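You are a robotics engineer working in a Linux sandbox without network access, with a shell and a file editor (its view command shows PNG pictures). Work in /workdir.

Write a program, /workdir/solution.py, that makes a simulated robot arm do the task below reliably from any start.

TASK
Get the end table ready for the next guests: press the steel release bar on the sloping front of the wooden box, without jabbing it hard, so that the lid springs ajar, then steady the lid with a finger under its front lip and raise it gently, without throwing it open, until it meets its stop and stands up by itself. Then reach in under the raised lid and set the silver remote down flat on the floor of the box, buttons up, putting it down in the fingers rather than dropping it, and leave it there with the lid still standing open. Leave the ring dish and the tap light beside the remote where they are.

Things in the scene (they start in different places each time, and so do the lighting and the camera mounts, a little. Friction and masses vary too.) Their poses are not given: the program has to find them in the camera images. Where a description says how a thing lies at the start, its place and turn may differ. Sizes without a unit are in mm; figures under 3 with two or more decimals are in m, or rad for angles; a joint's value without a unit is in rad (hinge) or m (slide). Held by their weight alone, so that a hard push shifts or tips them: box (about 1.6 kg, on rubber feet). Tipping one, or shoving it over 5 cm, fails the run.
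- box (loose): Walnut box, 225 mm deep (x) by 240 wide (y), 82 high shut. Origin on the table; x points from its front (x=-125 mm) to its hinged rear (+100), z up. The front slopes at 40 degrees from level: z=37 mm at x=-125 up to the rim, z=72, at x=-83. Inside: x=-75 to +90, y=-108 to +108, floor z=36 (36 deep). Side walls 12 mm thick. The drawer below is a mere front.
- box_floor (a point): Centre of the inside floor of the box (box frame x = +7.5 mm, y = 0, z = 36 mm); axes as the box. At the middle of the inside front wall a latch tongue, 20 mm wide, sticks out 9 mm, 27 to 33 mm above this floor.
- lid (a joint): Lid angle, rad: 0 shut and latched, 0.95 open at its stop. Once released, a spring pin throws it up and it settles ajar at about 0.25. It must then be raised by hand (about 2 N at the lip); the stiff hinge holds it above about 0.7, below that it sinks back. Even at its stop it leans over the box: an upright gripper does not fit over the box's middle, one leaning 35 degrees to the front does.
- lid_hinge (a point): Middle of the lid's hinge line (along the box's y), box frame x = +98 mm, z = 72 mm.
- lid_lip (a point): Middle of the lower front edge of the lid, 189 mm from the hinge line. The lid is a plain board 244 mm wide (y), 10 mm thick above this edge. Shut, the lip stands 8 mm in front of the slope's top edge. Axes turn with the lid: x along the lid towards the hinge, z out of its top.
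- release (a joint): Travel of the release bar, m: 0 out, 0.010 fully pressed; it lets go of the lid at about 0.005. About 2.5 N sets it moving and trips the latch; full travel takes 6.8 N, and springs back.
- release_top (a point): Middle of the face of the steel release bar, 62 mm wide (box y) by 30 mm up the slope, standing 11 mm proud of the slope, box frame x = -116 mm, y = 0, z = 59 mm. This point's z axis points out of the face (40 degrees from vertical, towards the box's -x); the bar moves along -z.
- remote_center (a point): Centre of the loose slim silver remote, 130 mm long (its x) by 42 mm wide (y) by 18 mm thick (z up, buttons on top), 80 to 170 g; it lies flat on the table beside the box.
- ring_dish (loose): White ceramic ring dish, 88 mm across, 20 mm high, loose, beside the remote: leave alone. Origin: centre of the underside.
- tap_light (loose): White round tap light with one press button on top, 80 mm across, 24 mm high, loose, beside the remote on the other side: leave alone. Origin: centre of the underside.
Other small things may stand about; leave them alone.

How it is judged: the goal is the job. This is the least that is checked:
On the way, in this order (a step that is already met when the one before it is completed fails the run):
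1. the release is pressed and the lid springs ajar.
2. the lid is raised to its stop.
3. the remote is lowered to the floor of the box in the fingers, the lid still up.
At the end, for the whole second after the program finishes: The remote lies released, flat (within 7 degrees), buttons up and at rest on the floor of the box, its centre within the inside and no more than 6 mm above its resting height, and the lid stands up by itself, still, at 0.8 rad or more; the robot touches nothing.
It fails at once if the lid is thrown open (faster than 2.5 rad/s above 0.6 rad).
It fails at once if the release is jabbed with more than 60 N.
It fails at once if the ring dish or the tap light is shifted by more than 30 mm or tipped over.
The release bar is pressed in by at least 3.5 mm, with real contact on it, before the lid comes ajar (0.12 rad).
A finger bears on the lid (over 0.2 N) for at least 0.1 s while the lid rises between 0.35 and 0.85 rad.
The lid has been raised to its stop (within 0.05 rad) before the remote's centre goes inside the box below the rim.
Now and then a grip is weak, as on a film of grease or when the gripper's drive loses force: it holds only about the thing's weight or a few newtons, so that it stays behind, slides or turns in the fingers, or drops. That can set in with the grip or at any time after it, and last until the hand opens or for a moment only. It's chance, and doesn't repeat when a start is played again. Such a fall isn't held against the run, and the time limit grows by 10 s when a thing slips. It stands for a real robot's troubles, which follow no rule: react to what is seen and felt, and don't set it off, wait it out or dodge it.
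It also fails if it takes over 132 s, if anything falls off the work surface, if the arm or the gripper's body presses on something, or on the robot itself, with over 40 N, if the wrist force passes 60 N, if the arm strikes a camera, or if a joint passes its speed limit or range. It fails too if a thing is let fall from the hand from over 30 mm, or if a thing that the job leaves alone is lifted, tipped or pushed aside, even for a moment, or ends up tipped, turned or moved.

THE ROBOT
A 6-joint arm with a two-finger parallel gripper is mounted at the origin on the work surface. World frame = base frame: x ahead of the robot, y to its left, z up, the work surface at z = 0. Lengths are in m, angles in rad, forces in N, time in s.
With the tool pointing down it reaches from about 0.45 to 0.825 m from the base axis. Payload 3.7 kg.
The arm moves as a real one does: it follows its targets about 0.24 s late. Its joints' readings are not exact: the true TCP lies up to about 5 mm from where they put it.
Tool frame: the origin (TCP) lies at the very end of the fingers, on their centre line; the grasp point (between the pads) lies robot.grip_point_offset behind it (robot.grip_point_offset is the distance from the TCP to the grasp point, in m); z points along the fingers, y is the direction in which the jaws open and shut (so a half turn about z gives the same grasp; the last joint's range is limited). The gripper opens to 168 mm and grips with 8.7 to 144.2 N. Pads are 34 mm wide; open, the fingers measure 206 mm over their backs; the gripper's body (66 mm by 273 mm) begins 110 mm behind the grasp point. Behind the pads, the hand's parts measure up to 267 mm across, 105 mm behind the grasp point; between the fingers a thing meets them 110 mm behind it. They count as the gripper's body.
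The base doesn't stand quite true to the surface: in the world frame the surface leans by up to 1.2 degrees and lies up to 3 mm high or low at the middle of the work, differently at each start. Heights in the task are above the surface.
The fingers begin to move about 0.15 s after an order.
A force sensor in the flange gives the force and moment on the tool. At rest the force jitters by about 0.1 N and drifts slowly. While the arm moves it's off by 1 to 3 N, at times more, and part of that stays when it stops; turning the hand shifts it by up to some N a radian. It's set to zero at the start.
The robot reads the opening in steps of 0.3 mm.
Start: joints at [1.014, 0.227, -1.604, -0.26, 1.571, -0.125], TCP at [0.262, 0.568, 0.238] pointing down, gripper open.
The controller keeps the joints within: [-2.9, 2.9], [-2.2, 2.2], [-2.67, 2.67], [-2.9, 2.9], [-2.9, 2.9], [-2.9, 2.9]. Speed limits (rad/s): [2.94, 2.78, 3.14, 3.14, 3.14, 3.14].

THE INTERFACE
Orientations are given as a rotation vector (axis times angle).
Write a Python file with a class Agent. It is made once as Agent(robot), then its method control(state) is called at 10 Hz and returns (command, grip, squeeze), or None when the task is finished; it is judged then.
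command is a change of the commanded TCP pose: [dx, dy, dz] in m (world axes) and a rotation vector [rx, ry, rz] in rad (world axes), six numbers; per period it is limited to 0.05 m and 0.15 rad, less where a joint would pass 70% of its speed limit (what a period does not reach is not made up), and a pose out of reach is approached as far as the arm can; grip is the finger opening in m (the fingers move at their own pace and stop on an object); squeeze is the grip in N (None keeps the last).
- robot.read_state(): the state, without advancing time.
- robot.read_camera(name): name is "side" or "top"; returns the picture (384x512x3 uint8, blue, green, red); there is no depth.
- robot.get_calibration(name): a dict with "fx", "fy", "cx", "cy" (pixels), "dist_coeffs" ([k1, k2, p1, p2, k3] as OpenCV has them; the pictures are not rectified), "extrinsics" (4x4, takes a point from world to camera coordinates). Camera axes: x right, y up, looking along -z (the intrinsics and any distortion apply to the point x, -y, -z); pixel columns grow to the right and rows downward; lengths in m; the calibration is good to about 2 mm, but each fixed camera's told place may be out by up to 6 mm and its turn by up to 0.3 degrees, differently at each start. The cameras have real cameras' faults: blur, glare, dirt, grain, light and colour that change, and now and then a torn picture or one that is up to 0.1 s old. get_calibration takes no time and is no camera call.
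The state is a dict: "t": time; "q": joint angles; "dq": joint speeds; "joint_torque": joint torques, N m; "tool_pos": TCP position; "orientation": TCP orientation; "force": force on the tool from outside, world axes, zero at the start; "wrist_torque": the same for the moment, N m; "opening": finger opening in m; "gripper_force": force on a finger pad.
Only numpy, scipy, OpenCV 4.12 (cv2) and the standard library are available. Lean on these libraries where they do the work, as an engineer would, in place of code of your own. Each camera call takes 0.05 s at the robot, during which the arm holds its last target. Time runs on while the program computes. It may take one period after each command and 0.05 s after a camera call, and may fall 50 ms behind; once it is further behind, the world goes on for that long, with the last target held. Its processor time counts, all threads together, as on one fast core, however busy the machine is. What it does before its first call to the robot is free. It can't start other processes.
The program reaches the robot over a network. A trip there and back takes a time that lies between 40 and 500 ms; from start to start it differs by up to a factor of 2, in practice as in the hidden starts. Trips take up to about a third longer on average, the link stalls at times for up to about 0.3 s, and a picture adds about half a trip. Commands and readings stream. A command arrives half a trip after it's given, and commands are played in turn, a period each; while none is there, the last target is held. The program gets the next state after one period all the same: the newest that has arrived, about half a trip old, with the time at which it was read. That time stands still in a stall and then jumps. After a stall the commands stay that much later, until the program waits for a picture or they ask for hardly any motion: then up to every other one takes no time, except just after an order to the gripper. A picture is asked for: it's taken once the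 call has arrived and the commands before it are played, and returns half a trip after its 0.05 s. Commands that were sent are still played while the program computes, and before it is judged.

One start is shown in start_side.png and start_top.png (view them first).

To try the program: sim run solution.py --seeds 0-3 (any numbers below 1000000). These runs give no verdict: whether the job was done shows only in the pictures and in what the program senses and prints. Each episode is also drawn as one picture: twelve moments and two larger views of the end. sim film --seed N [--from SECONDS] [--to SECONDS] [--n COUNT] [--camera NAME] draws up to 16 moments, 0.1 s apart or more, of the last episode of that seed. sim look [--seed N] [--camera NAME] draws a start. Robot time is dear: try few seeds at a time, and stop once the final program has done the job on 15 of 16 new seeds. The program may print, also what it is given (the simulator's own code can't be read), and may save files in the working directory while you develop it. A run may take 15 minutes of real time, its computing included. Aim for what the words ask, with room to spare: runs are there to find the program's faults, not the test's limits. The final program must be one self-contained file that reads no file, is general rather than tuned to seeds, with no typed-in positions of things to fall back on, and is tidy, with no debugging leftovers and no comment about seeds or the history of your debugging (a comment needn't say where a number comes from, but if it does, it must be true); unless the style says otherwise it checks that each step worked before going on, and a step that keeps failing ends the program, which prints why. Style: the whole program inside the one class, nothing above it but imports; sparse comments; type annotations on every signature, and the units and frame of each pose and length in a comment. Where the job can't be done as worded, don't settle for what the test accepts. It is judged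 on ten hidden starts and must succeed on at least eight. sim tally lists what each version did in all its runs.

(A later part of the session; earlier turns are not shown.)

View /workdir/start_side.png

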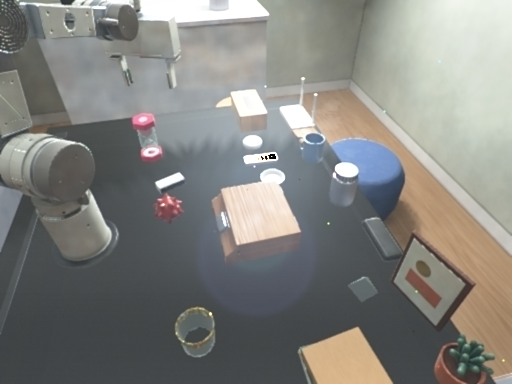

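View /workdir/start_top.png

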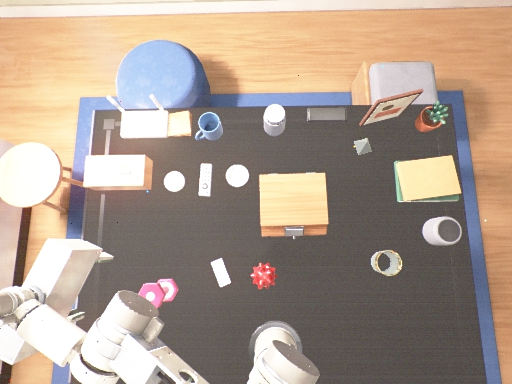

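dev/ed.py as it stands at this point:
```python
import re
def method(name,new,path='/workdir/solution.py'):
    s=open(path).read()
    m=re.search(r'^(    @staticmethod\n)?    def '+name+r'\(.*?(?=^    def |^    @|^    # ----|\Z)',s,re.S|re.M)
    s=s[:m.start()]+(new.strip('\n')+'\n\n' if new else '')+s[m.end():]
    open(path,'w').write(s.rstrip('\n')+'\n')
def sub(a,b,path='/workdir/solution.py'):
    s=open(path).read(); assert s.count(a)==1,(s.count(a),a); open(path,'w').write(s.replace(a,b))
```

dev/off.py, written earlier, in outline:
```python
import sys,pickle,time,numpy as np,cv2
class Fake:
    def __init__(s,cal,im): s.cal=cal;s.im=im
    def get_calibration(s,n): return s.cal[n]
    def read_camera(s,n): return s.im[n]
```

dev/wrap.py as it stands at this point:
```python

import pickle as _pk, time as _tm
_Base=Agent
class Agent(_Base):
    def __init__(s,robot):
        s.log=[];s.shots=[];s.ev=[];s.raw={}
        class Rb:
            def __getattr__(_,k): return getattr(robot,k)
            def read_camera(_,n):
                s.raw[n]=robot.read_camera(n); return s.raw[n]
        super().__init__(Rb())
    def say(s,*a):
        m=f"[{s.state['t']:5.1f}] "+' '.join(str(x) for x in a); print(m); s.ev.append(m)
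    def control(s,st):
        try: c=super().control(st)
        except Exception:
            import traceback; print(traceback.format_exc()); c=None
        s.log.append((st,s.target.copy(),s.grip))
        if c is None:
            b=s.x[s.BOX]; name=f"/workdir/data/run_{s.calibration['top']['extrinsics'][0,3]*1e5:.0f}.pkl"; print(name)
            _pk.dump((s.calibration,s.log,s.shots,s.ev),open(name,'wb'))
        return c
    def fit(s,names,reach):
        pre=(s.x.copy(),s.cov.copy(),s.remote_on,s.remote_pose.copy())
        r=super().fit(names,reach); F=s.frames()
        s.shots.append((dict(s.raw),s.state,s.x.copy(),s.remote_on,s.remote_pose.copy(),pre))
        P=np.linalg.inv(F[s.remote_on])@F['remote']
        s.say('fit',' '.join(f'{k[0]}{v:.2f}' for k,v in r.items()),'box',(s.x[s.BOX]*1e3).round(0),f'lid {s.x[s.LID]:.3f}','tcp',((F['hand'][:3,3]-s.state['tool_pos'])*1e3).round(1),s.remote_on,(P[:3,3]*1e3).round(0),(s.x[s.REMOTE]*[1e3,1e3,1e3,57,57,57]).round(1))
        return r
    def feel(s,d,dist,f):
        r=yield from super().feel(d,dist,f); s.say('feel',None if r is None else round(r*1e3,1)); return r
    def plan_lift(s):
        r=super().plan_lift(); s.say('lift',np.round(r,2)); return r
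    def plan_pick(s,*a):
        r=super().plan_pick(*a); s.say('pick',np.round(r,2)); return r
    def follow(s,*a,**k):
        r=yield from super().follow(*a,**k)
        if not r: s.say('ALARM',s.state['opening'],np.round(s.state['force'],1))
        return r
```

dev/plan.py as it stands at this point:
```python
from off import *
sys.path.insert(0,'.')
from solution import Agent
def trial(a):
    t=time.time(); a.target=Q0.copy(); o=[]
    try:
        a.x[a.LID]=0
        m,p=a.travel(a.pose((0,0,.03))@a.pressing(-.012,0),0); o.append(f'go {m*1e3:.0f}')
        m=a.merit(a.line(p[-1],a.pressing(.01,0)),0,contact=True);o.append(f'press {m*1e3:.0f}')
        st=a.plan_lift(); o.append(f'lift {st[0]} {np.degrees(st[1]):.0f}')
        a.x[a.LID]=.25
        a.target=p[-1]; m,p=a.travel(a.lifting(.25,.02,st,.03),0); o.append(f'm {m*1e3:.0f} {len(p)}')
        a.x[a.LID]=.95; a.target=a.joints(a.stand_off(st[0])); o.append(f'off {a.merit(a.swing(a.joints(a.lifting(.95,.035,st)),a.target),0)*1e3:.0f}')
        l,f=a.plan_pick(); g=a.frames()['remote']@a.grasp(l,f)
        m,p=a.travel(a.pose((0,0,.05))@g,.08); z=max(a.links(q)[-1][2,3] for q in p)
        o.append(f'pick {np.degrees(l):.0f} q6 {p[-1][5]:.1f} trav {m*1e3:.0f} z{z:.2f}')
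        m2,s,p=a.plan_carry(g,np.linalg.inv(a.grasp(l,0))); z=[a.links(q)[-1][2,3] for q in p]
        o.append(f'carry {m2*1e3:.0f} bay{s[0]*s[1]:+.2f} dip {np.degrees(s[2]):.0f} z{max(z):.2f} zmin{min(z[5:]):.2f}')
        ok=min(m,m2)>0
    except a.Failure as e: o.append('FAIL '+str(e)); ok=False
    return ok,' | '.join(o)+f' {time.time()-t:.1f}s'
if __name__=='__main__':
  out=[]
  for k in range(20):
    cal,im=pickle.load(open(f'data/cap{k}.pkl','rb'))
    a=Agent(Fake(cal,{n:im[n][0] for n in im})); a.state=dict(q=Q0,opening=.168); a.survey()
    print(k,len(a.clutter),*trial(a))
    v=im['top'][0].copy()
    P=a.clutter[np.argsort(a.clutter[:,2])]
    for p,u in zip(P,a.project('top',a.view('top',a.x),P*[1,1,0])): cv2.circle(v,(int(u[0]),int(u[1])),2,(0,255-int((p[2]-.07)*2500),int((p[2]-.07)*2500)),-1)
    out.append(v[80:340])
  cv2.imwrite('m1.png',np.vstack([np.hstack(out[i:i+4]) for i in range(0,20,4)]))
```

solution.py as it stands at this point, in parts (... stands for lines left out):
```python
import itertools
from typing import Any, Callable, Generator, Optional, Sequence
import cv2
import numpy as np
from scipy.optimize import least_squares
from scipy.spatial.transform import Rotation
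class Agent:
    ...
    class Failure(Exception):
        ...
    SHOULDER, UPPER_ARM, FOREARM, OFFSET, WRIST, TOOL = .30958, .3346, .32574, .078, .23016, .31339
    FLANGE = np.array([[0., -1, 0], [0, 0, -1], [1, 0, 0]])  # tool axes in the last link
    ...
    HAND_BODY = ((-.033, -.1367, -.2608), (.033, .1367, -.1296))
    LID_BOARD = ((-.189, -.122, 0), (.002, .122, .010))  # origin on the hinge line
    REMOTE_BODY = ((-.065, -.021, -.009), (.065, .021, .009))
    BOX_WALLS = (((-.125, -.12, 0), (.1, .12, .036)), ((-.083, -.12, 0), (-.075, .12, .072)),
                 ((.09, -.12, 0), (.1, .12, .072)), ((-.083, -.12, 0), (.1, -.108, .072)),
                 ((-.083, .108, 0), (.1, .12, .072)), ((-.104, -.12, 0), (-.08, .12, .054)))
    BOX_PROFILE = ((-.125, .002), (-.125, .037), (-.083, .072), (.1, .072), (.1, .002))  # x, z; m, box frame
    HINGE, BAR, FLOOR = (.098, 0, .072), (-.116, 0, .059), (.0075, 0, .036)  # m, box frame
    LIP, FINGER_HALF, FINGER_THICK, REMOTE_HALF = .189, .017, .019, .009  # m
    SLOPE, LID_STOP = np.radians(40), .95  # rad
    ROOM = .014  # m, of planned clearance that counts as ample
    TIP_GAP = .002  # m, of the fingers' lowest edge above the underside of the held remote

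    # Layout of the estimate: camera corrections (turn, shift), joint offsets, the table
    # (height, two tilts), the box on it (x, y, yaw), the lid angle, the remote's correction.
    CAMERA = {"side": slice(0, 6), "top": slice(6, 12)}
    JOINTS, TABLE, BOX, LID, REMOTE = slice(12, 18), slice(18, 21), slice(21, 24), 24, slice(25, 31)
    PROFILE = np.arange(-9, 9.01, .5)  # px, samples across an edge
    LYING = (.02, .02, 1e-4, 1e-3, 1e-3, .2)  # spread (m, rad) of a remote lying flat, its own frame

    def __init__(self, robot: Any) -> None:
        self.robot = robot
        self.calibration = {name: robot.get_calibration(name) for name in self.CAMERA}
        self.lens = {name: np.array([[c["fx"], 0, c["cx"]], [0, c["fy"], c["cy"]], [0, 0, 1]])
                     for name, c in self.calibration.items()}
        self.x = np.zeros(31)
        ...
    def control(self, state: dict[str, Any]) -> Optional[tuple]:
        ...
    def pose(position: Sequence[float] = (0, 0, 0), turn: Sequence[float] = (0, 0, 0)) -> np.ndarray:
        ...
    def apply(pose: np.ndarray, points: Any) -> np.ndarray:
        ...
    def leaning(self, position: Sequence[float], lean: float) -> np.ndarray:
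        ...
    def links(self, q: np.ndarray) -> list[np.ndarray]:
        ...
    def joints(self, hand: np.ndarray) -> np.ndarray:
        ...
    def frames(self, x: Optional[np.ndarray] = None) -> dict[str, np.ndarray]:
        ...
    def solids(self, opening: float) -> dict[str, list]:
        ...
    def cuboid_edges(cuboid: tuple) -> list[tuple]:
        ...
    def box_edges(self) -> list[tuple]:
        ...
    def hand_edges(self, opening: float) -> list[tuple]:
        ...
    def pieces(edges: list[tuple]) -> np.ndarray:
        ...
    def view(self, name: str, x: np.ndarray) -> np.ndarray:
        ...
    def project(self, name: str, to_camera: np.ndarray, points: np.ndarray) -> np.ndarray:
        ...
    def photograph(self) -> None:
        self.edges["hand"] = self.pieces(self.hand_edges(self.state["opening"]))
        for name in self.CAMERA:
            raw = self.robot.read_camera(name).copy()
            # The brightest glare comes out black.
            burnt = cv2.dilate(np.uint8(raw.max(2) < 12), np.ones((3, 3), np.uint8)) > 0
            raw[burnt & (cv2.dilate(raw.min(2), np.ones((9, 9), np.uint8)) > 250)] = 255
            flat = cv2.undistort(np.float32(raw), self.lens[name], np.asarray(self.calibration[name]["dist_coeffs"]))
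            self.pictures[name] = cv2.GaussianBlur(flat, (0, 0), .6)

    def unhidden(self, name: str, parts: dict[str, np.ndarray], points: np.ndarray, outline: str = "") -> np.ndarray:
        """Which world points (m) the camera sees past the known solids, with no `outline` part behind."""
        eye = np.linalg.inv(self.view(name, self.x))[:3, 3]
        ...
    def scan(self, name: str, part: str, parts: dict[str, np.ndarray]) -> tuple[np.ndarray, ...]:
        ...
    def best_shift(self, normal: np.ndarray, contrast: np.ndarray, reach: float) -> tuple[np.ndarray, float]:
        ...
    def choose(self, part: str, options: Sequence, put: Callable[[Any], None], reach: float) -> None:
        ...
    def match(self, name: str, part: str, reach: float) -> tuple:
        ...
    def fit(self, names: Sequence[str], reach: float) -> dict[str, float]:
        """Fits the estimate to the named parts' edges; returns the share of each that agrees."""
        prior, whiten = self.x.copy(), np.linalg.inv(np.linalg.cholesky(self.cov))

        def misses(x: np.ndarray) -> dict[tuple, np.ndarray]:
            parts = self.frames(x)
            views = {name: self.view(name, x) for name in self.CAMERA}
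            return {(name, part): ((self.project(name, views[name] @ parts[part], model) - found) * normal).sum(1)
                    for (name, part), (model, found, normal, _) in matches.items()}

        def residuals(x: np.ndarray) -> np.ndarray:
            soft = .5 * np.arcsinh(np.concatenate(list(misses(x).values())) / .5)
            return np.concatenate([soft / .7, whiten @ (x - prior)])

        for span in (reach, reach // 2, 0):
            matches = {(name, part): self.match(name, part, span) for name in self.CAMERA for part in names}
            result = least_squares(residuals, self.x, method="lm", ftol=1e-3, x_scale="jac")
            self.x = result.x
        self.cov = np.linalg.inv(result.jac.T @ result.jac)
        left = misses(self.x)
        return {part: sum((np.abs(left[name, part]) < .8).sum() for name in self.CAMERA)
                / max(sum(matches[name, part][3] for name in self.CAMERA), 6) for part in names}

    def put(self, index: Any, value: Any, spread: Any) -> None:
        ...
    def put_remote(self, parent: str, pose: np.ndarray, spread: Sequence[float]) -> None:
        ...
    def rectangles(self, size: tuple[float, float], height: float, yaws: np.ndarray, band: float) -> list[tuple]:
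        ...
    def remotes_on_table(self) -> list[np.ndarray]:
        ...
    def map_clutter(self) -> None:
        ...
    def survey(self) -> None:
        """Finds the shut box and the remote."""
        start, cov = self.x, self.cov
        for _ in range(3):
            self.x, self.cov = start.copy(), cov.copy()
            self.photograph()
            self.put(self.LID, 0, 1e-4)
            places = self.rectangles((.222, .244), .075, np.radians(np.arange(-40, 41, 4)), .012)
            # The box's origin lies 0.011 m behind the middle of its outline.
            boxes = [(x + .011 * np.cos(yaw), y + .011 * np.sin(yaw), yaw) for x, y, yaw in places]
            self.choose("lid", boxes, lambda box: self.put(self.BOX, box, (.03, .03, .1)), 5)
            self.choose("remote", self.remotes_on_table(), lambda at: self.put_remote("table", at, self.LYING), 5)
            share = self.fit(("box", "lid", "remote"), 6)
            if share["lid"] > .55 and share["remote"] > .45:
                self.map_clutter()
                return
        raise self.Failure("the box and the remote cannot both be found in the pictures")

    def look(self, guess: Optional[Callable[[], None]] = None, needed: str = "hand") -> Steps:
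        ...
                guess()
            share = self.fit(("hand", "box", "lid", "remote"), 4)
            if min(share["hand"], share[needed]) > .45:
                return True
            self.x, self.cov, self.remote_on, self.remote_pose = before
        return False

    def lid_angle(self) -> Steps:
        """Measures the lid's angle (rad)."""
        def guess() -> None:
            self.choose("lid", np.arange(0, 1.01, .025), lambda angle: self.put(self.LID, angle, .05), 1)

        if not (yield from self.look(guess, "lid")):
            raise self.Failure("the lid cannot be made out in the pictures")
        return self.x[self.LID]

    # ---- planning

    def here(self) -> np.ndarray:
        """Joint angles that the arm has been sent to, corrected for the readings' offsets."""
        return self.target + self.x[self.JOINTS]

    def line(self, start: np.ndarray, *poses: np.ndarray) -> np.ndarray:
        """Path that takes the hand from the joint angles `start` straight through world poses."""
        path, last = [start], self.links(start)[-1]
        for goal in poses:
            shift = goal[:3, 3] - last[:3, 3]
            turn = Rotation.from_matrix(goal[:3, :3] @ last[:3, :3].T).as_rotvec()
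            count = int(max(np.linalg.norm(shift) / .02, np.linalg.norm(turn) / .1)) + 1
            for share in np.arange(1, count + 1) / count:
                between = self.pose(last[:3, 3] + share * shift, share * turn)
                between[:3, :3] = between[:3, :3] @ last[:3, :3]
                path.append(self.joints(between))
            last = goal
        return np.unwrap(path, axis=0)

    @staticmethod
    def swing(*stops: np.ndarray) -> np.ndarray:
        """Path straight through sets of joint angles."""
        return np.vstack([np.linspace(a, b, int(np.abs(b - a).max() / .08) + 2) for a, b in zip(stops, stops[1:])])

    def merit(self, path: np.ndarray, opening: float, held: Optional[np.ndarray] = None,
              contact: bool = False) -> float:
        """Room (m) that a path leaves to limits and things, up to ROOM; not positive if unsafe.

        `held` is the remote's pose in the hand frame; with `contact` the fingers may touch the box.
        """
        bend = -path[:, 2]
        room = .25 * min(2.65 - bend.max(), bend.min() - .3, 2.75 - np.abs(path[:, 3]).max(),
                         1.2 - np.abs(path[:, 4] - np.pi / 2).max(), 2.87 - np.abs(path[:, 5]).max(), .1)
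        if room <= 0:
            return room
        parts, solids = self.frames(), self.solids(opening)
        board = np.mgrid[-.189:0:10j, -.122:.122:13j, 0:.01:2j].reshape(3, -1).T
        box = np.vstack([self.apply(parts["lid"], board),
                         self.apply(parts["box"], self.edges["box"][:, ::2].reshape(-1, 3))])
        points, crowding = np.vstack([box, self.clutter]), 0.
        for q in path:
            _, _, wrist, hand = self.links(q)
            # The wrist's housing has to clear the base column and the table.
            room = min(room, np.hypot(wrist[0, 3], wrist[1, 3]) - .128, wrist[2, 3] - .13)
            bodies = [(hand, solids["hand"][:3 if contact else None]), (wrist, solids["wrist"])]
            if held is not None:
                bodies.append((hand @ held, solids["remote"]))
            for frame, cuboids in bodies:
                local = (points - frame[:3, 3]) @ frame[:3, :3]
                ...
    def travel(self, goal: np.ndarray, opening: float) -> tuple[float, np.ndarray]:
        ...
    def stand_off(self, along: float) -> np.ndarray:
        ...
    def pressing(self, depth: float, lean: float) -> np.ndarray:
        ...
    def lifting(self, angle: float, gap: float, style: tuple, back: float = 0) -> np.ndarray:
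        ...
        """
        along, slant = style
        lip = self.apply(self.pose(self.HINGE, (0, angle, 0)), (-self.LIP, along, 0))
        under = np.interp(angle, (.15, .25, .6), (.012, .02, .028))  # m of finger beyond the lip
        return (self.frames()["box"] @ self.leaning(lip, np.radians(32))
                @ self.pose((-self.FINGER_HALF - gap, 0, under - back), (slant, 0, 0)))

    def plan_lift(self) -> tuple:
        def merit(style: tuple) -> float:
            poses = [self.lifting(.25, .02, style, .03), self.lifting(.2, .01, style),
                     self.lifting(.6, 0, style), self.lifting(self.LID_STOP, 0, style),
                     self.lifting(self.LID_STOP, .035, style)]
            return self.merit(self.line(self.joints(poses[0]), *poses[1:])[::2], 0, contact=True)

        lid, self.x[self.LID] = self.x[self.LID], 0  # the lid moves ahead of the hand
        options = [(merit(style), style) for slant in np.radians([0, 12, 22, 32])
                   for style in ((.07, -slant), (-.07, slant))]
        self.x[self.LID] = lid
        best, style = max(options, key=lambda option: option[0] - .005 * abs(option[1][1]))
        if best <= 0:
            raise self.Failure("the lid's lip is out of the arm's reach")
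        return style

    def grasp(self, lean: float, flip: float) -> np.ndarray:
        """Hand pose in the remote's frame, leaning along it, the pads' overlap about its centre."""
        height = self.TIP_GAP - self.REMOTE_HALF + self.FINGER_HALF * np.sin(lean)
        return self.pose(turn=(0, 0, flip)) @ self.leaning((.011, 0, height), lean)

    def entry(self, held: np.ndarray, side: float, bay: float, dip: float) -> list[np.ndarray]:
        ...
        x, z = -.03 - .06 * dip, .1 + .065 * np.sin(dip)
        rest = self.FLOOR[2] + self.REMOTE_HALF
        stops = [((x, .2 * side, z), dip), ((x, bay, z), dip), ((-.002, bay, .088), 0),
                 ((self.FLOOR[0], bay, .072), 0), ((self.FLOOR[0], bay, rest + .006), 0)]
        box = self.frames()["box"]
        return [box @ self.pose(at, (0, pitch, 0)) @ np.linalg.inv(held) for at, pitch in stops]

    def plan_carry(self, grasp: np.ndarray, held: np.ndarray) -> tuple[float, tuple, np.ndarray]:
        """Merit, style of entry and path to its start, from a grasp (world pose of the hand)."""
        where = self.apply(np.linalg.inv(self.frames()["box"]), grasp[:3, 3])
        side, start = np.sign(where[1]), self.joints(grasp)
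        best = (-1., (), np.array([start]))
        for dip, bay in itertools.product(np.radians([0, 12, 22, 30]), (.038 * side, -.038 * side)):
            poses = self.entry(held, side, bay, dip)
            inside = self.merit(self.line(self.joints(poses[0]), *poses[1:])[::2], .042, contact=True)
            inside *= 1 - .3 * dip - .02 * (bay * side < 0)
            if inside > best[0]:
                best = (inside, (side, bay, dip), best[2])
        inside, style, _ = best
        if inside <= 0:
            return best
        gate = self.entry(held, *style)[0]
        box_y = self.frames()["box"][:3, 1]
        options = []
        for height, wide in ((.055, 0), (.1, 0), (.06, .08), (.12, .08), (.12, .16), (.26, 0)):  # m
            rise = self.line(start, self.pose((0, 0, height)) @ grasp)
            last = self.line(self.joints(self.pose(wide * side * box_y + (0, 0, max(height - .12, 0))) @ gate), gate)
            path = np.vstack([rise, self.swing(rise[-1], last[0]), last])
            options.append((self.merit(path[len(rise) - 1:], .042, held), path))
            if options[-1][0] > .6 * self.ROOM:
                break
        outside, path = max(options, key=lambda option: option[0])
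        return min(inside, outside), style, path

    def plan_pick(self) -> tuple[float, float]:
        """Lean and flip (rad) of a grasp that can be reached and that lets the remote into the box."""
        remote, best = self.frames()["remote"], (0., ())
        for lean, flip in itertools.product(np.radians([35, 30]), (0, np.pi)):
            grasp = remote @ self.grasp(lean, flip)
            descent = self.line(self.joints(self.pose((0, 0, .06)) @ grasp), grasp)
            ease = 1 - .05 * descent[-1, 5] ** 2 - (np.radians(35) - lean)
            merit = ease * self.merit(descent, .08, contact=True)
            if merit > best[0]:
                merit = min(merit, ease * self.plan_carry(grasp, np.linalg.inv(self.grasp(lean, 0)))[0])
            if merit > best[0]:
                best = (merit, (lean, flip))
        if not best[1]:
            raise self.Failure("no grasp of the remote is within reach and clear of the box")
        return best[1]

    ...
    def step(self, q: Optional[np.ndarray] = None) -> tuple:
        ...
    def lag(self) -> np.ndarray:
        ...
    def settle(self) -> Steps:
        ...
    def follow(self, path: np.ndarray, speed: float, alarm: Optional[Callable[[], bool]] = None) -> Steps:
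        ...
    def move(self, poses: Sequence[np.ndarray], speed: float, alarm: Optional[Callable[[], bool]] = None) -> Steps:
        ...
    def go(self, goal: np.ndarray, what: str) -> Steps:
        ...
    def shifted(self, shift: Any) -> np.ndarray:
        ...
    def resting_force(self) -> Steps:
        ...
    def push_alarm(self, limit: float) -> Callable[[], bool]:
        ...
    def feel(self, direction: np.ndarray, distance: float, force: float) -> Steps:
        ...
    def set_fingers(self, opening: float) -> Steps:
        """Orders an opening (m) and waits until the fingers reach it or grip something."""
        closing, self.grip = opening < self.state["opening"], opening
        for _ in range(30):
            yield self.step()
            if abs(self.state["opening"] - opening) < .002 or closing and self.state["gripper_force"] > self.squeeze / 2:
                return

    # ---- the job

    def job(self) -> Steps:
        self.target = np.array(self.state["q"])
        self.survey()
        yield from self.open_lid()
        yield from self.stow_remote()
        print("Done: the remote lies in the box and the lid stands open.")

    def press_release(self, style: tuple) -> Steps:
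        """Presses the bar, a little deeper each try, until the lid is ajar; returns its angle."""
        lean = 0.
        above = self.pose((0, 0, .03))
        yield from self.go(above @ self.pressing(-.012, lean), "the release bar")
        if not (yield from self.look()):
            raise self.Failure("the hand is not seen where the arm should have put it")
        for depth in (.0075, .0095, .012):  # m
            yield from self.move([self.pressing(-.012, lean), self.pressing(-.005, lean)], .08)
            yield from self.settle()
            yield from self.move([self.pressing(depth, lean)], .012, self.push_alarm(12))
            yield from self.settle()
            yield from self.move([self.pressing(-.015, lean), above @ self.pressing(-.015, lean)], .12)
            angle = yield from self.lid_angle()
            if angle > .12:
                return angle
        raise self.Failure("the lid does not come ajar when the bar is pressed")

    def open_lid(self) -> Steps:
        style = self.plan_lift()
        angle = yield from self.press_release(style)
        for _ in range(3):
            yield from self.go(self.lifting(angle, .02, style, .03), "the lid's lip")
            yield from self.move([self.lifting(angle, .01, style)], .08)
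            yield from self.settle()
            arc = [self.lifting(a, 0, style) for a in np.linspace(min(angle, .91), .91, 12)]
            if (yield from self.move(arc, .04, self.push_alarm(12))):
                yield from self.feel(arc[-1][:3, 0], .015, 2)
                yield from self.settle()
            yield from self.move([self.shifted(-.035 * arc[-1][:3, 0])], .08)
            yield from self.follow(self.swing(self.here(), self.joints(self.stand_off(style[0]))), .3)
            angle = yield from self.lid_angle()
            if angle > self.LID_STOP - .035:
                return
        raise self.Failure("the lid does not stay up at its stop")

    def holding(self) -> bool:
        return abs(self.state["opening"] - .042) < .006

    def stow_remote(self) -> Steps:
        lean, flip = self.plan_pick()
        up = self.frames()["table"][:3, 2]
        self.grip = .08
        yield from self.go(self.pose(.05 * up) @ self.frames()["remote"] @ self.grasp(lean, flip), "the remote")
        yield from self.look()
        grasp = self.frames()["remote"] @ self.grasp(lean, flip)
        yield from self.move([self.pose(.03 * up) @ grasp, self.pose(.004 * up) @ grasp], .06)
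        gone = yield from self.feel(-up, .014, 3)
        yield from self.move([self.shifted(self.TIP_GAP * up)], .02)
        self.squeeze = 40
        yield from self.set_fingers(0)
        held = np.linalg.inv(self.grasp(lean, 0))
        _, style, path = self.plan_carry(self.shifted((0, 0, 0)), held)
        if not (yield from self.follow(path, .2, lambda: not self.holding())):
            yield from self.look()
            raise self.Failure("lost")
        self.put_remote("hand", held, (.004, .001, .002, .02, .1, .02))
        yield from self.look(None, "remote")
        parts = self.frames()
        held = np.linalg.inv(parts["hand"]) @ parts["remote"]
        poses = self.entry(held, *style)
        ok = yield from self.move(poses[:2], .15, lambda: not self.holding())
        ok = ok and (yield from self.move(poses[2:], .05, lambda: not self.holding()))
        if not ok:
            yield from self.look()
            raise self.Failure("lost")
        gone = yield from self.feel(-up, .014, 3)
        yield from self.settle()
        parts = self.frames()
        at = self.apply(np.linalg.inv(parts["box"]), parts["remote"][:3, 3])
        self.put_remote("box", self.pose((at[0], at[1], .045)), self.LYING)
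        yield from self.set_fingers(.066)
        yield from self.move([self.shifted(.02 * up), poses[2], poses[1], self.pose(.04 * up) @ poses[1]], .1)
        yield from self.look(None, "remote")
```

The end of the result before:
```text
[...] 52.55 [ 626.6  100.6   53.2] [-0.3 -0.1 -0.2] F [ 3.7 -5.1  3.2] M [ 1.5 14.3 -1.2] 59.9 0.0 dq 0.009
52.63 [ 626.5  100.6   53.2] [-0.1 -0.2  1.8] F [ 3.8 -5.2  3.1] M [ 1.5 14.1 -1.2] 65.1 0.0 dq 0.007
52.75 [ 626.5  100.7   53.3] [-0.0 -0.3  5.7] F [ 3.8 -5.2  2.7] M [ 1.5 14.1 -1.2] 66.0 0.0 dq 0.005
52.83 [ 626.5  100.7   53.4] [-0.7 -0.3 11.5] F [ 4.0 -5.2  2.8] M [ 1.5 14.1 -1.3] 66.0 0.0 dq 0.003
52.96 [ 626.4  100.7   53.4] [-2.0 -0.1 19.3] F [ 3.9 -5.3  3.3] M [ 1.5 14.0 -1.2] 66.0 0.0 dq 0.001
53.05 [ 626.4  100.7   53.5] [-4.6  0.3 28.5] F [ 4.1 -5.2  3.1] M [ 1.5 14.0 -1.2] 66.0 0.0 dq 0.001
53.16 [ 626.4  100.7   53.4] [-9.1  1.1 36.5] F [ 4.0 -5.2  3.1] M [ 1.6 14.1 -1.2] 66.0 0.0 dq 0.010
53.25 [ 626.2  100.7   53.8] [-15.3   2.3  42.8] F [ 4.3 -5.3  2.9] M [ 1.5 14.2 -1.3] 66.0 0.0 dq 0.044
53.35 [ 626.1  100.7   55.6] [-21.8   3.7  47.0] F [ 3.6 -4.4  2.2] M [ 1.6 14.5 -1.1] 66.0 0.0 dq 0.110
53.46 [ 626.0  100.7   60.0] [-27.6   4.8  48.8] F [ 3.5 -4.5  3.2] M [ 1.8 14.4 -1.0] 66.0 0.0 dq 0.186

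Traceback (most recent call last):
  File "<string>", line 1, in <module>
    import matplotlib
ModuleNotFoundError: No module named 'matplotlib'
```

```bash
cd /workdir; sim film --seed 0 --from 17.5 --to 26 --n 6 --camera side
```

```text
picture: /workdir/pics/part_0_0.png
```

View /workdir/pics/part_0_0.png

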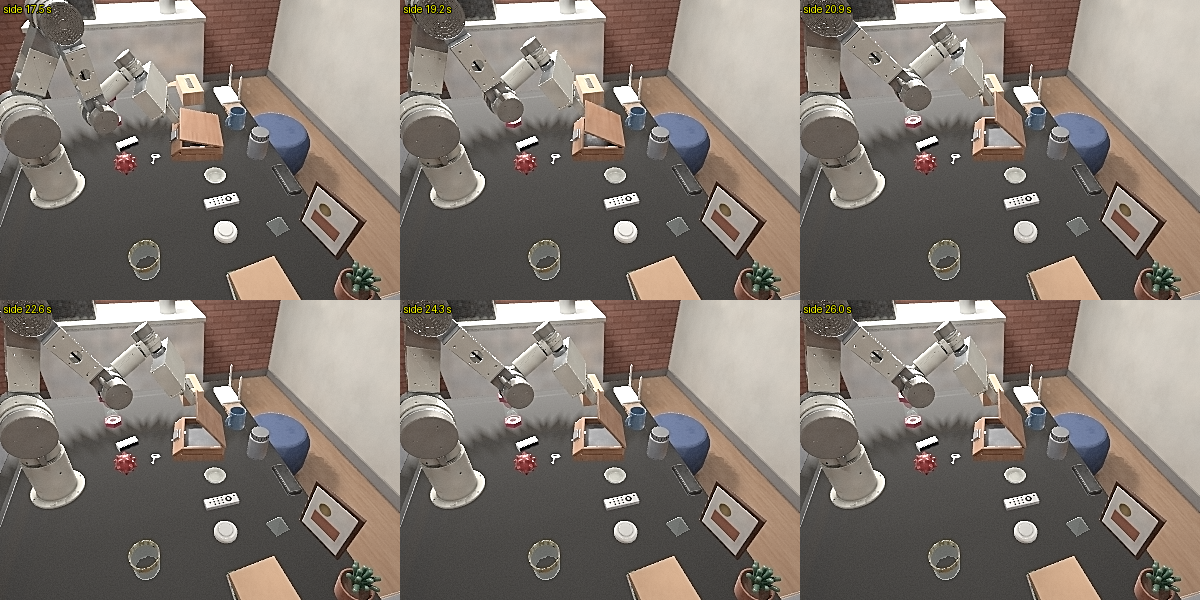

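```bash
cd /workdir/dev; python3 - <<'E'
from ed import *
sub("TIP_GAP = .002 ","TIP_GAP = .003 ")
sub("    ROOM = .014","    PICK_OPENING = .064  # m\n    ROOM = .014")
sub("    LYING = (.02, .02, 1e-4, 1e-3, 1e-3, .2)  # spread (m, rad) of a remote lying flat, its own frame\n",
"""    # Spreads (m, rad; its own frame) of the remote lying flat, lying anyhow, and in the fingers.
    LYING = (.02, .02, 1e-4, 1e-3, 1e-3, .2)
    FALLEN = (.02, .02, .01, .1, .15, .2)
    HELD = (.005, .001, .004, .02, .1, .02)
""")
sub('''            self.pictures[name] = cv2.GaussianBlur(flat, (0, 0), .6)
''','''            self.pictures[name] = cv2.GaussianBlur(flat, (0, 0), .6)
        # The arm has come to rest by now, so its readings show where its target really is.
        self.state = self.robot.read_state()
        self.target = np.array(self.state["q"])
''')
sub('''returns the share of each that agrees."""''','''returns the share that agrees, by part and by camera."""''')
sub('''        return {part: sum((np.abs(left[name, part]) < .8).sum() for name in self.CAMERA)
                / max(sum(matches[name, part][3] for name in self.CAMERA), 6) for part in names}
''','''        return {label: sum((np.abs(left[key]) < .8).sum() for key in left if label in key)
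                / max(sum(matches[key][3] for key in left if label in key), 6) for label in (*names, *self.CAMERA)}
''')
sub('if share["lid"] > .55 and share["remote"] > .45:','if share["lid"] > .55 and min(share["remote"], share["side"], share["top"]) > .45:')
method('look','''
    def look(self, needed: str = "hand", guess: Optional[Callable[[], None]] = None) -> Steps:
        """Refits everything from new pictures, after an optional search; says if `needed` was seen."""
        yield from self.settle()
        self.cov[self.BOX, self.BOX] += np.diag([.003, .003, .015]) ** 2  # it may have been nudged
        for last_try in (False, True):
            self.photograph()
            if guess:
                guess()
            x, cov, names = self.x, self.cov, ["hand", "box", "lid", "remote"]
            share = self.fit(names, 4)
            if min(share[needed], share["side"], share["top"]) < .45 and not last_try:
                self.x, self.cov = x, cov
                continue
            seen = [part for part in names if share[part] > .35]
            if any(share[part] for part in names if part not in seen):
                self.x, self.cov = x, cov
                if seen:
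                    self.fit(seen, 4)
            return needed in seen
''')
method('lid_angle','''
    def lid_angle(self) -> Steps:
        """Measures the lid's angle (rad)."""
        def guess() -> None:
            self.choose("lid", np.arange(0, 1.01, .03), lambda angle: self.put(self.LID, angle, .05), 2)

        if not (yield from self.look("lid", guess)):
            raise self.Failure("the lid cannot be made out in the pictures")
        return self.x[self.LID]

    def measure_hold(self, held: np.ndarray) -> Steps:
        """Measures the remote's pose in the hand frame, expected at `held`; None if it is not seen."""
        def guess() -> None:
            options = [held @ self.pose((0, 0, -abs(pitch) * .01), (0, pitch, 0)) for pitch in np.arange(-1.35, 1.4, .15)]
            self.choose("remote", options, lambda at: self.put_remote("hand", at, self.HELD), 2)

        if (yield from self.look("remote", guess)):
            return self.remote_in("hand")
        self.put_remote("hand", held, self.HELD)
        return None

    def find_remote(self, near: np.ndarray) -> Steps:
        """Looks for the remote, on the table or in the box, about the world point (m) where it was lost."""
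        def guess() -> None:
            parts = self.frames()
            options = [parts["table"] @ at for at in self.remotes_on_table()]
            for y in np.arange(-.08, .081, .02):  # m, box frame
                options += [parts["box"] @ self.pose((x, y, .045), (0, 0, yaw))
                            for x, yaw in itertools.product((-.003, .018), np.arange(-.6, .61, .15))]
                # Its near end may have caught on the front wall.
                options += [parts["box"] @ self.pose((x, y, z), (0, 0, yaw)) @ self.pose(turn=(0, pitch, 0))
                            for x, z, pitch in ((-.025, .066, .31), (-.05, .071, .42)) for yaw in (-.2, 0, .2)]
            options = [at for at in options if np.linalg.norm(at[:2, 3] - near[:2]) < .16] or options
            self.choose("remote", [np.linalg.inv(parts["table"]) @ at for at in options],
                        lambda at: self.put_remote("table", at, self.FALLEN), 3)

        if not (yield from self.look("remote", guess)):
            raise self.Failure("the remote cannot be found after it slipped")
        for surface, height in (("table", self.REMOTE_HALF), ("box", self.FLOOR[2] + self.REMOTE_HALF)):
            at = self.remote_in(surface)
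            if abs(at[2, 3] - height) < .005 and at[2, 2] > np.cos(.12):
                flat = self.pose((at[0, 3], at[1, 3], height), (0, 0, np.arctan2(at[1, 0], at[0, 0])))
                self.put_remote(surface, flat, self.LYING)
                self.fit(["remote"], 2)

    def remote_in(self, part: str) -> np.ndarray:
        """The remote's estimated pose in a part's frame."""
        parts = self.frames()
        return np.linalg.inv(parts[part]) @ parts["remote"]

    def in_box(self, point: np.ndarray) -> bool:
        """Whether a world point (m) is over the box."""
        return bool(np.abs(self.apply(np.linalg.inv(self.frames()["box"]), point)[:2]).max() < .13)
''')
method('pressing','''
    def pressing(self, depth: float, rise: float = 0) -> np.ndarray:
        """World pose of the upright hand, its fingertips' far edge `depth` (m) into the bar, raised by `rise` (m)."""
        inward = np.array([np.sin(self.SLOPE), 0, -np.cos(self.SLOPE)])
        return self.frames()["box"] @ self.leaning(self.BAR + depth * inward + (-self.FINGER_HALF, 0, rise), 0)
''')
method('lifting','''
    def lifting(self, style: tuple, angle: float, under: float, gap: float = 0) -> np.ndarray:
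        """World pose of the hand with the fingers `under` (m) past the lip of a lid at `angle`, `gap` (m) off it.

        The style is the place along the lip (m, box y) and a sideways slant (rad) that saves reach.
        """
        along, slant = style
        lip = self.apply(self.pose(self.HINGE, (0, angle, 0)), (-self.LIP, along, 0))
        tip = (-self.FINGER_HALF - gap, 0, under - self.FINGER_THICK * abs(np.sin(slant)))
        return self.frames()["box"] @ self.leaning(lip, np.radians(32)) @ self.pose(tip, (slant, 0, 0))
''')
method('plan_lift','''
    def plan_lift(self) -> tuple:
        """The style of lifting that leaves the most room, judged while the lid is still shut."""
        def merit(style: tuple) -> float:
            poses = [self.lifting(style, .25, -.005, .02), self.lifting(style, .22, .025, .008),
                     self.lifting(style, .6, .025), self.lifting(style, self.LID_STOP, .02),
                     self.lifting(style, self.LID_STOP, .02, .035)]
            return self.merit(self.line(self.joints(poses[0]), *poses[1:])[::2], 0, contact=True)

        options = [(merit(style), style) for slant in np.radians([0, 12, 22, 32])
                   for style in ((.065, -slant), (-.065, slant))]
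        best, style = max(options, key=lambda option: option[0] - .005 * abs(option[1][1]))
        if best <= 0:
            raise self.Failure("the lid's lip is out of the arm's reach")
        return style
''')
method('entry','''
    def entry(self, held: np.ndarray, style: tuple) -> list[np.ndarray]:
        """World poses of the hand that bring the remote from beside the box to its floor.

        `held` is the remote's pose in the hand frame. The style is the sign of the box's y that it
        comes from, where it goes (m, box y), and a dip of its far end (rad) that saves reach.
        """
        side, bay, dip = style
        x, z = -.03 - .06 * dip, .1 + .065 * np.sin(dip)  # m, box frame, as are the stops
        stops = [((x, .2 * side, z), dip), ((x, bay, z), dip), ((-.002, bay, .088), 0),
                 ((self.FLOOR[0], bay, .072), 0), ((self.FLOOR[0], bay, self.FLOOR[2] + self.REMOTE_HALF), 0)]
        box = self.frames()["box"]
        return [box @ self.pose(at, (0, pitch, 0)) @ np.linalg.inv(held) for at, pitch in stops]

    def plan_entry(self, held: np.ndarray, side: float) -> tuple[float, tuple]:
        """Merit and style of the best entry from one side."""
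        best = (0., (side, .038 * side, 0))
        for dip, bay in itertools.product(np.radians([0, 12, 22, 30]), (.038 * side, -.038 * side)):
            ease = 1 - .3 * dip - .02 * (bay * side < 0)
            if ease * self.ROOM > best[0]:
                poses = self.entry(held, (side, bay, dip))
                merit = ease * self.merit(self.line(self.joints(poses[0]), *poses[1:])[::2], .042, contact=True)
                if merit > best[0]:
                    best = (merit, (side, bay, dip))
        return best
''')
method('plan_carry','''
    def plan_carry(self, grasp: np.ndarray, held: np.ndarray) -> tuple[float, tuple, np.ndarray]:
        """Merit, style of entry and path to the entry, from a grasp (world pose of the hand)."""
        box, start = self.frames()["box"], self.joints(grasp)
        side = np.sign(self.apply(np.linalg.inv(box), grasp[:3, 3])[1])
        inside, style = self.plan_entry(held, side)
        poses = self.entry(held, style)
        if self.in_box(grasp[:3, 3]):
            return inside, style, self.line(start, self.pose((0, 0, .02)) @ grasp, poses[2])
        options = []
        for height, wide in ((.055, 0), (.1, 0), (.06, .08), (.12, .08), (.12, .16), (.26, 0)):  # m
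            rise = self.line(start, self.pose((0, 0, height)) @ grasp)
            detour = self.pose(wide * side * box[:3, 1] + (0, 0, max(height - .12, 0))) @ poses[0]
            last = self.line(self.joints(detour), poses[0])
            path = np.vstack([rise, self.swing(rise[-1], last[0]), last])
            options.append((self.merit(path[len(rise) - 1:], .042, held) * (1 - 2 * max(height - .1, 0)), path))
            if options[-1][0] > .55 * self.ROOM:
                break
        outside, path = max(options, key=lambda option: option[0])
        return min(inside, outside), style, path
''')
sub("self.merit(descent, .08, contact=True)","self.merit(descent, self.PICK_OPENING, contact=True)")
sub("self.line(self.joints(self.pose((0, 0, .06)) @ grasp), grasp)","self.line(self.joints(self.pose((0, 0, .04)) @ grasp), grasp)")
method('feel','''
    def feel(self, direction: np.ndarray, clear: float, distance: float, force: float) -> Steps:
        """Creeps up to `distance` (m) along a world direction; says whether `force` (N) resisted.

        The target stays just ahead of the last reading, the more closely beyond `clear` (m),
        so that late readings cannot drive the stiff arm hard into anything.
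        """
        zero = yield from self.resting_force()
        start, origin, sent = self.shifted((0, 0, 0)), np.array(self.state["tool_pos"]), 0.
        for _ in range(int(distance / .0001) + 15):
            gone = (self.state["tool_pos"] - origin) @ direction
            if (zero - self.state["force"]) @ direction > force:
                yield self.step(self.joints(self.pose(gone * direction) @ start))
                return True
            if gone > distance - .0005:
                break
            lead = np.clip(clear - gone, .0013, .003)
            sent = max(sent, min(sent + .0006, gone + lead, distance))
            yield self.step(self.joints(self.pose(sent * direction) @ start))
        return False
''')
s=open('../solution.py').read()
s=s[:s.index('    # ---- the job')]+'''    # ---- the job

    def job(self) -> Steps:
        self.survey()
        aside = self.pose((0, 0, .06)) @ self.links(self.here())[-1]  # out of both cameras' way
        style = self.plan_lift()
        angle = yield from self.press_release()
        yield from self.raise_lid(angle, style)
        for attempt in range(4):
            trouble = yield from self.stow_remote(attempt)
            if not trouble:
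                print("Done: the remote lies in the box and the lid stands open.")
                return
            print(f"Trying again: {trouble}.")
            near = self.frames()["remote"][:3, 3]
            yield from self.withdraw()
            yield from self.go(aside, "a place aside")
            yield from self.find_remote(near)
        raise self.Failure(trouble)

    def press_release(self) -> Steps:
        """Presses the bar, a little deeper each try, until the lid is ajar; returns its angle."""
        yield from self.go(self.pressing(-.012, .03), "the release bar")
        yield from self.look()
        for depth in (.0075, .0095, .012):  # m
            yield from self.move([self.pressing(-.012), self.pressing(-.004)], .08)
            yield from self.move([self.pressing(depth)], .012, self.push_alarm(12))
            yield from self.settle()
            yield from self.move([self.pressing(-.015), self.pressing(-.015, .03)], .1)
            angle = yield from self.lid_angle()
            if angle > .12:
                return angle
        raise self.Failure("the lid does not come ajar when the bar is pressed")

    def raise_lid(self, angle: float, style: tuple) -> Steps:
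        """Raises the lid from `angle` (rad) to its stop with the shut fingers under its lip."""
        for _ in range(3):
            under = np.interp(angle, (.15, .27), (.012, .03))  # m, as far as the slope below allows
            yield from self.go(self.lifting(style, angle, -.005, .02), "the lid's lip")
            yield from self.move([self.lifting(style, angle, under, .008)], .08)
            yield from self.settle()
            # The fingers ease outwards on the way, so that friction lifts the lip and does not shove the box.
            angles = np.linspace(min(angle, self.LID_STOP - .03), self.LID_STOP - .03, 12)
            arc = [self.lifting(style, a, under * share) for a, share in zip(angles, np.linspace(1, .65, 12))]
            outwards = arc[-1][:3, 0]
            if (yield from self.move(arc, .045, self.push_alarm(12))):
                yield from self.feel(outwards, .006, .011, 1.5)
            yield from self.move([self.shifted(-.035 * outwards)], .08)
            yield from self.follow(self.swing(self.here(), self.joints(self.stand_off(style[0]))), .3)
            angle = yield from self.lid_angle()
            if angle > self.LID_STOP - .03:
                return
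        raise self.Failure("the lid does not stay up at its stop")

    def stow_remote(self, attempt: int) -> Steps:
        """One try at moving the remote into the box; returns what went wrong, if anything did."""
        lean, flip = self.plan_pick()
        if not (yield from self.pick(lean, flip)):
            return "the fingers did not get hold of the remote"
        grasp = self.shifted((0, 0, 0))
        held = np.linalg.inv(self.frames()["hand"]) @ self.frames()["remote"] @ self.pose(turn=(0, 0, flip))
        held[1, 3] = 0  # the fingers centre it
        self.put_remote("hand", held, self.HELD)
        merit, style, path = self.plan_carry(grasp, held)
        if merit <= 0:
            raise self.Failure("there is no clear way to carry the remote to the box")
        if not (yield from self.follow(path, .2, self.dropped)):
            return "the remote slipped out of the fingers"
        from_table = not self.in_box(grasp[:3, 3])
        if from_table:
            measured = yield from self.measure_hold(held)
            if self.dropped():
                return "the remote slipped out of the fingers"
            if not attempt if measured is None else self.has_slipped(held, measured):
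                yield from self.put_back(path, grasp)
                return "the remote did not stay put in the fingers"
            held = held if measured is None else measured
        return (yield from self.place(self.entry(held, style), from_table))

    def dropped(self) -> bool:
        return self.state["opening"] < .034

    @staticmethod
    def has_slipped(before: np.ndarray, after: np.ndarray) -> bool:
        """Whether two poses of the remote in the hand frame differ by more than the pictures can err."""
        change = np.linalg.inv(before) @ after
        return bool(abs(change[0, 3]) > .012 or change[2, 3] < -.006 or change[2, 2] < np.cos(.12))

    def pick(self, lean: float, flip: float) -> Steps:
        """Closes the fingers on the remote; says whether they hold it."""
        def grasp(rise: float) -> np.ndarray:
            return self.pose((0, 0, rise)) @ self.frames()["remote"] @ self.grasp(lean, flip)

        self.grip = self.PICK_OPENING
        if self.in_box(grasp(0)[:3, 3]):
            yield from self.go(self.pose(-.05 * grasp(0)[:3, 2]) @ grasp(.03), "the remote")
        else:
            yield from self.go(grasp(.045), "the remote")
        yield from self.look()
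        yield from self.move([grasp(.03)], .06)
        if not (yield from self.move([grasp(.004)], .025, self.push_alarm(5))):
            return False
        if (yield from self.feel(np.array([0, 0, -1.]), .004, .004, 3)):
            yield from self.move([self.shifted((0, 0, self.TIP_GAP))], .02)
        yield from self.set_fingers(0)
        return abs(self.state["opening"] - .042) < .005

    def lower(self, rest: np.ndarray, early: float) -> Steps:
        """Lowers the remote until it is felt to lie, at the world hand pose `rest` or up to `early` (m) above."""
        pushed = self.push_alarm(7)
        yield from self.move([self.pose((0, 0, early)) @ rest], .03, lambda: pushed() or self.dropped())
        if self.dropped():
            return False
        height = self.shifted((0, 0, 0))[2, 3] - rest[2, 3]
        felt = pushed() or (yield from self.feel(np.array([0, 0, -1.]), height, height + .008, 4))
        return felt and not self.dropped()

    def put_back(self, path: np.ndarray, grasp: np.ndarray) -> Steps:
        """Returns the remote along the path that brought it and sets it down where it lay."""
        sag = max(-self.apply(grasp @ self.remote_in("hand"), self.edges["remote"])[..., 2].min(), 0)  # m
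        poses = [self.links(q)[-1] for q in path[::-1]]
        for pose in poses:
            pose[2, 3] = max(pose[2, 3], grasp[2, 3] + sag + .045)
        if (yield from self.move(poses, .2, self.dropped)):
            self.squeeze = 9  # so lightly that the table turns it flat
            yield from self.move([self.pose((0, 0, sag + .01)) @ grasp], .08)
            yield from self.lower(grasp, .004)
        self.squeeze = 20

    def place(self, poses: list[np.ndarray], from_table: bool) -> Steps:
        """Takes the remote along the entry's world poses and releases it; returns what went wrong, if anything."""
        pushed = self.push_alarm(9)
        clear = not from_table or (yield from self.move(poses[:2], .2, self.dropped))
        clear = clear and (yield from self.move(poses[2:4], .05, lambda: pushed() or self.dropped()))
        landed = clear and (yield from self.lower(poses[4], .005))
        if self.dropped():
            return "the remote slipped out of the fingers"
        yield from self.settle()
        at = self.remote_in("box")
        self.put_remote("box", self.pose((at[0, 3], at[1, 3], self.FLOOR[2] + self.REMOTE_HALF)), self.FALLEN)
        if not landed:
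            return "the remote did not reach the floor of the box"
        yield from self.withdraw()
        seen = yield from self.look("remote")
        at = self.remote_in("box")
        if self.x[self.LID] < .85:
            raise self.Failure("the lid has not stayed open")
        if not seen or at[2, 2] < np.cos(.12) or at[2, 3] > self.FLOOR[2] + self.REMOTE_HALF + .006:
            return "the remote is not seen lying flat in the box"
        return None

    def withdraw(self) -> Steps:
        """Opens the fingers and backs out of the box, or rises from the table."""
        yield from self.set_fingers(self.PICK_OPENING)
        hand, box = self.shifted((0, 0, 0)), self.frames()["box"]
        x, y, z = self.apply(np.linalg.inv(box), hand[:3, 3])
        if z > .14:
            return
        if self.in_box(hand[:3, 3]):
            stops = [((x, y, max(z, .075)), .55), ((-.015, y, .12), .45), ((-.07, y, .15), .15), ((-.12, y, .19), 0)]
            yield from self.move([self.shifted((0, 0, .012))] + [box @ self.leaning(*stop) for stop in stops], .12)
        else:
            yield from self.move([self.shifted((0, 0, .04))], .12)
'''
open('../solution.py','w').write(s)
sub("def feel(s,d,dist,f):\n        r=yield from super().feel(d,dist,f); s.say('feel',None if r is None else round(r*1e3,1)); return r",
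"def feel(s,d,c,dist,f):\n        p=s.links(s.target)[-1][:3,3]; r=yield from super().feel(d,c,dist,f); s.say('feel',r,f'{(s.state[\"tool_pos\"]-p)@d*1e3:.1f} expected {c*1e3:.1f}'); return r",'wrap.py')
sub("f'{k[0]}{v:.2f}'","f'{k[0]}{v*100:.0f}'",'wrap.py')
E
cat > plan.py <<'E'
from off import *
sys.path.insert(0,'.')
from solution import Agent
def trial(a):
    t=time.time(); a.target=Q0.copy(); o=[]; ms=[]
    try:
        a.x[a.LID]=0
        m,p=a.travel(a.pressing(-.012,.03),0); ms.append(m)
        m=a.merit(a.line(p[-1],a.pressing(.01,0)),0,contact=True); ms.append(m)
        st=a.plan_lift(); o.append(f'lift {st[0]} {np.degrees(st[1]):.0f}')
        a.x[a.LID]=.25
        a.target=p[-1]; m,p=a.travel(a.lifting(st,.25,-.005,.02),0); ms.append(m)
        a.x[a.LID]=.95; a.target=a.joints(a.stand_off(st[0])); ms.append(a.merit(a.swing(a.joints(a.lifting(st,.95,.02,.035)),a.target),0))
        t=time.time();l,f=a.plan_pick(); t=time.time()-t; g=a.frames()['remote']@a.grasp(l,f)
        m,p=a.travel(a.pose((0,0,.045))@g,.064); z=max(a.links(q)[-1][2,3] for q in p); ms.append(m)
        o.append(f'pick {np.degrees(l):.0f} q6 {p[-1][5]:.1f} z{z:.2f} {t:.1f}s')
        held=np.linalg.inv(a.grasp(l,0));m2,s,p=a.plan_carry(g,held); z=[a.links(q)[-1][2,3] for q in p]; ms.append(m2)
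        o.append(f'bay{s[0]*s[1]:+.2f} dip {np.degrees(s[2]):.0f} z{max(z):.2f} zmin{min(z[5:]):.2f}')
        box=a.frames()['box']; e=a.entry(held,s)[-1]; x,y,z=a.apply(np.linalg.inv(box),e[:3,3])
        stops = [((x, y, max(z, .075)), .55), ((-.015, y, .12), .45), ((-.07, y, .15), .15), ((-.12, y, .19), 0)]
        ms.append(a.merit(a.line(a.joints(e),*[box@a.leaning(*k) for k in stops]),.064))
        ok=min(ms)>0
    except a.Failure as e: o.append('FAIL '+str(e)); ok=False
    return ok,(np.array(ms)*1e3).round(),' | '.join(o)
def load(k):
    cal,im=pickle.load(open(f'data/cap{k}.pkl','rb'))
    f=Fake(cal,{n:im[n][0] for n in im}); f.read_state=lambda:dict(q=Q0,opening=.168)
    a=Agent(f); a.state=f.read_state(); a.survey(); return a
if __name__=='__main__':
  for k in range(20):
    a=load(k); print(k,len(a.clutter),*trial(a))
E
cd ..; OMP_NUM_THREADS=1 python3 dev/plan.py
```

```text
0 1331 True [14. 14. 13. 14. 14.  7.  5.] lift 0.065 -0 | pick 35 q6 -0.6 z0.30 0.7s | bay+0.04 dip 0 z0.10 zmin0.07
1 1690 True [14. 14. 13. 14. 14. 12.  9.] lift -0.065 0 | pick 35 q6 1.0 z0.30 0.1s | bay+0.04 dip 22 z0.12 zmin0.07
2 1719 True [14. 14. 13. 14. 14.  6.  5.] lift 0.065 -0 | pick 35 q6 0.6 z0.30 0.3s | bay+0.04 dip 22 z0.12 zmin0.07
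3 685 True [14. 14. 13. 14. 11.  8.  9.] lift -0.065 22 | pick 30 q6 -0.4 z0.30 0.1s | bay+0.04 dip 12 z0.13 zmin0.11
4 1074 True [14. 14. 12. 14. 14.  8.  5.] lift 0.065 -0 | pick 35 q6 0.3 z0.30 0.2s | bay-0.04 dip 22 z0.28 zmin0.11
5 1369 True [14. 14. 13. 14. 14. 12.  9.] lift -0.065 12 | pick 35 q6 -1.8 z0.30 0.2s | bay+0.04 dip 22 z0.12 zmin0.08
6 1771 True [14. 14. 13. 14. 14.  8.  5.] lift 0.065 -0 | pick 35 q6 -0.1 z0.30 0.2s | bay-0.04 dip 22 z0.13 zmin0.10
7 1553 True [14. 14. 13. 14. 14.  8.  9.] lift -0.065 12 | pick 30 q6 0.9 z0.30 0.4s | bay-0.04 dip 0 z0.10 zmin0.06
8 1356 True [14. 14. 11. 14. 14.  9.  9.] lift 0.065 -0 | pick 35 q6 0.6 z0.30 0.2s | bay+0.04 dip 22 z0.12 zmin0.07
9 1164 True [14. 14. 13. 14. 13.  8.  9.] lift -0.065 12 | pick 35 q6 -0.6 z0.30 0.1s | bay+0.04 dip 22 z0.13 zmin0.07
10 692 True [14. 14. 13. 14. 14. 12.  9.] lift 0.065 -12 | pick 35 q6 1.9 z0.30 0.2s | bay+0.04 dip 22 z0.13 zmin0.07
11 681 True [14. 14. 13. 14. 14.  7.  5.] lift 0.065 -12 | pick 35 q6 -1.3 z0.30 0.3s | bay+0.04 dip 0 z0.10 zmin0.05
12 1673 True [14. 14. 13. 14. 14. 14.  9.] lift -0.065 22 | pick 35 q6 -1.4 z0.22 0.1s | bay+0.04 dip 0 z0.10 zmin0.06
13 1057 True [14. 14. 13. 14.  7. 12.  9.] lift -0.065 32 | pick 35 q6 0.3 z0.30 0.1s | bay-0.04 dip 12 z0.12 zmin0.10
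14 922 True [14. 14. 13. 14. 14. 12.  9.] lift -0.065 0 | pick 35 q6 -1.8 z0.30 0.3s | bay+0.04 dip 30 z0.13 zmin0.07
15 1716 True [14. 14. 13. 14. 14.  6.  5.] lift 0.065 -12 | pick 35 q6 -1.8 z0.30 0.4s | bay+0.04 dip 30 z0.13 zmin0.07
16 1691 True [14. 14. 13. 14. 14.  9.  9.] lift -0.065 0 | pick 35 q6 0.8 z0.30 0.3s | bay+0.04 dip 0 z0.11 zmin0.06
17 1640 True [14. 14. 13. 14. 14.  7.  5.] lift 0.065 -12 | pick 35 q6 -2.0 z0.22 0.3s | bay+0.04 dip 0 z0.10 zmin0.04
18 1300 True [14. 14. 13. 14. 14.  8.  9.] lift -0.065 22 | pick 30 q6 -0.7 z0.30 0.3s | bay-0.04 dip 0 z0.10 zmin0.07
19 1151 True [14. 14.  3. 14. 14.  8.  6.] lift -0.065 32 | pick 35 q6 -1.0 z0.30 0.5s | bay-0.04 dip 0 z0.28 zmin0.10
```

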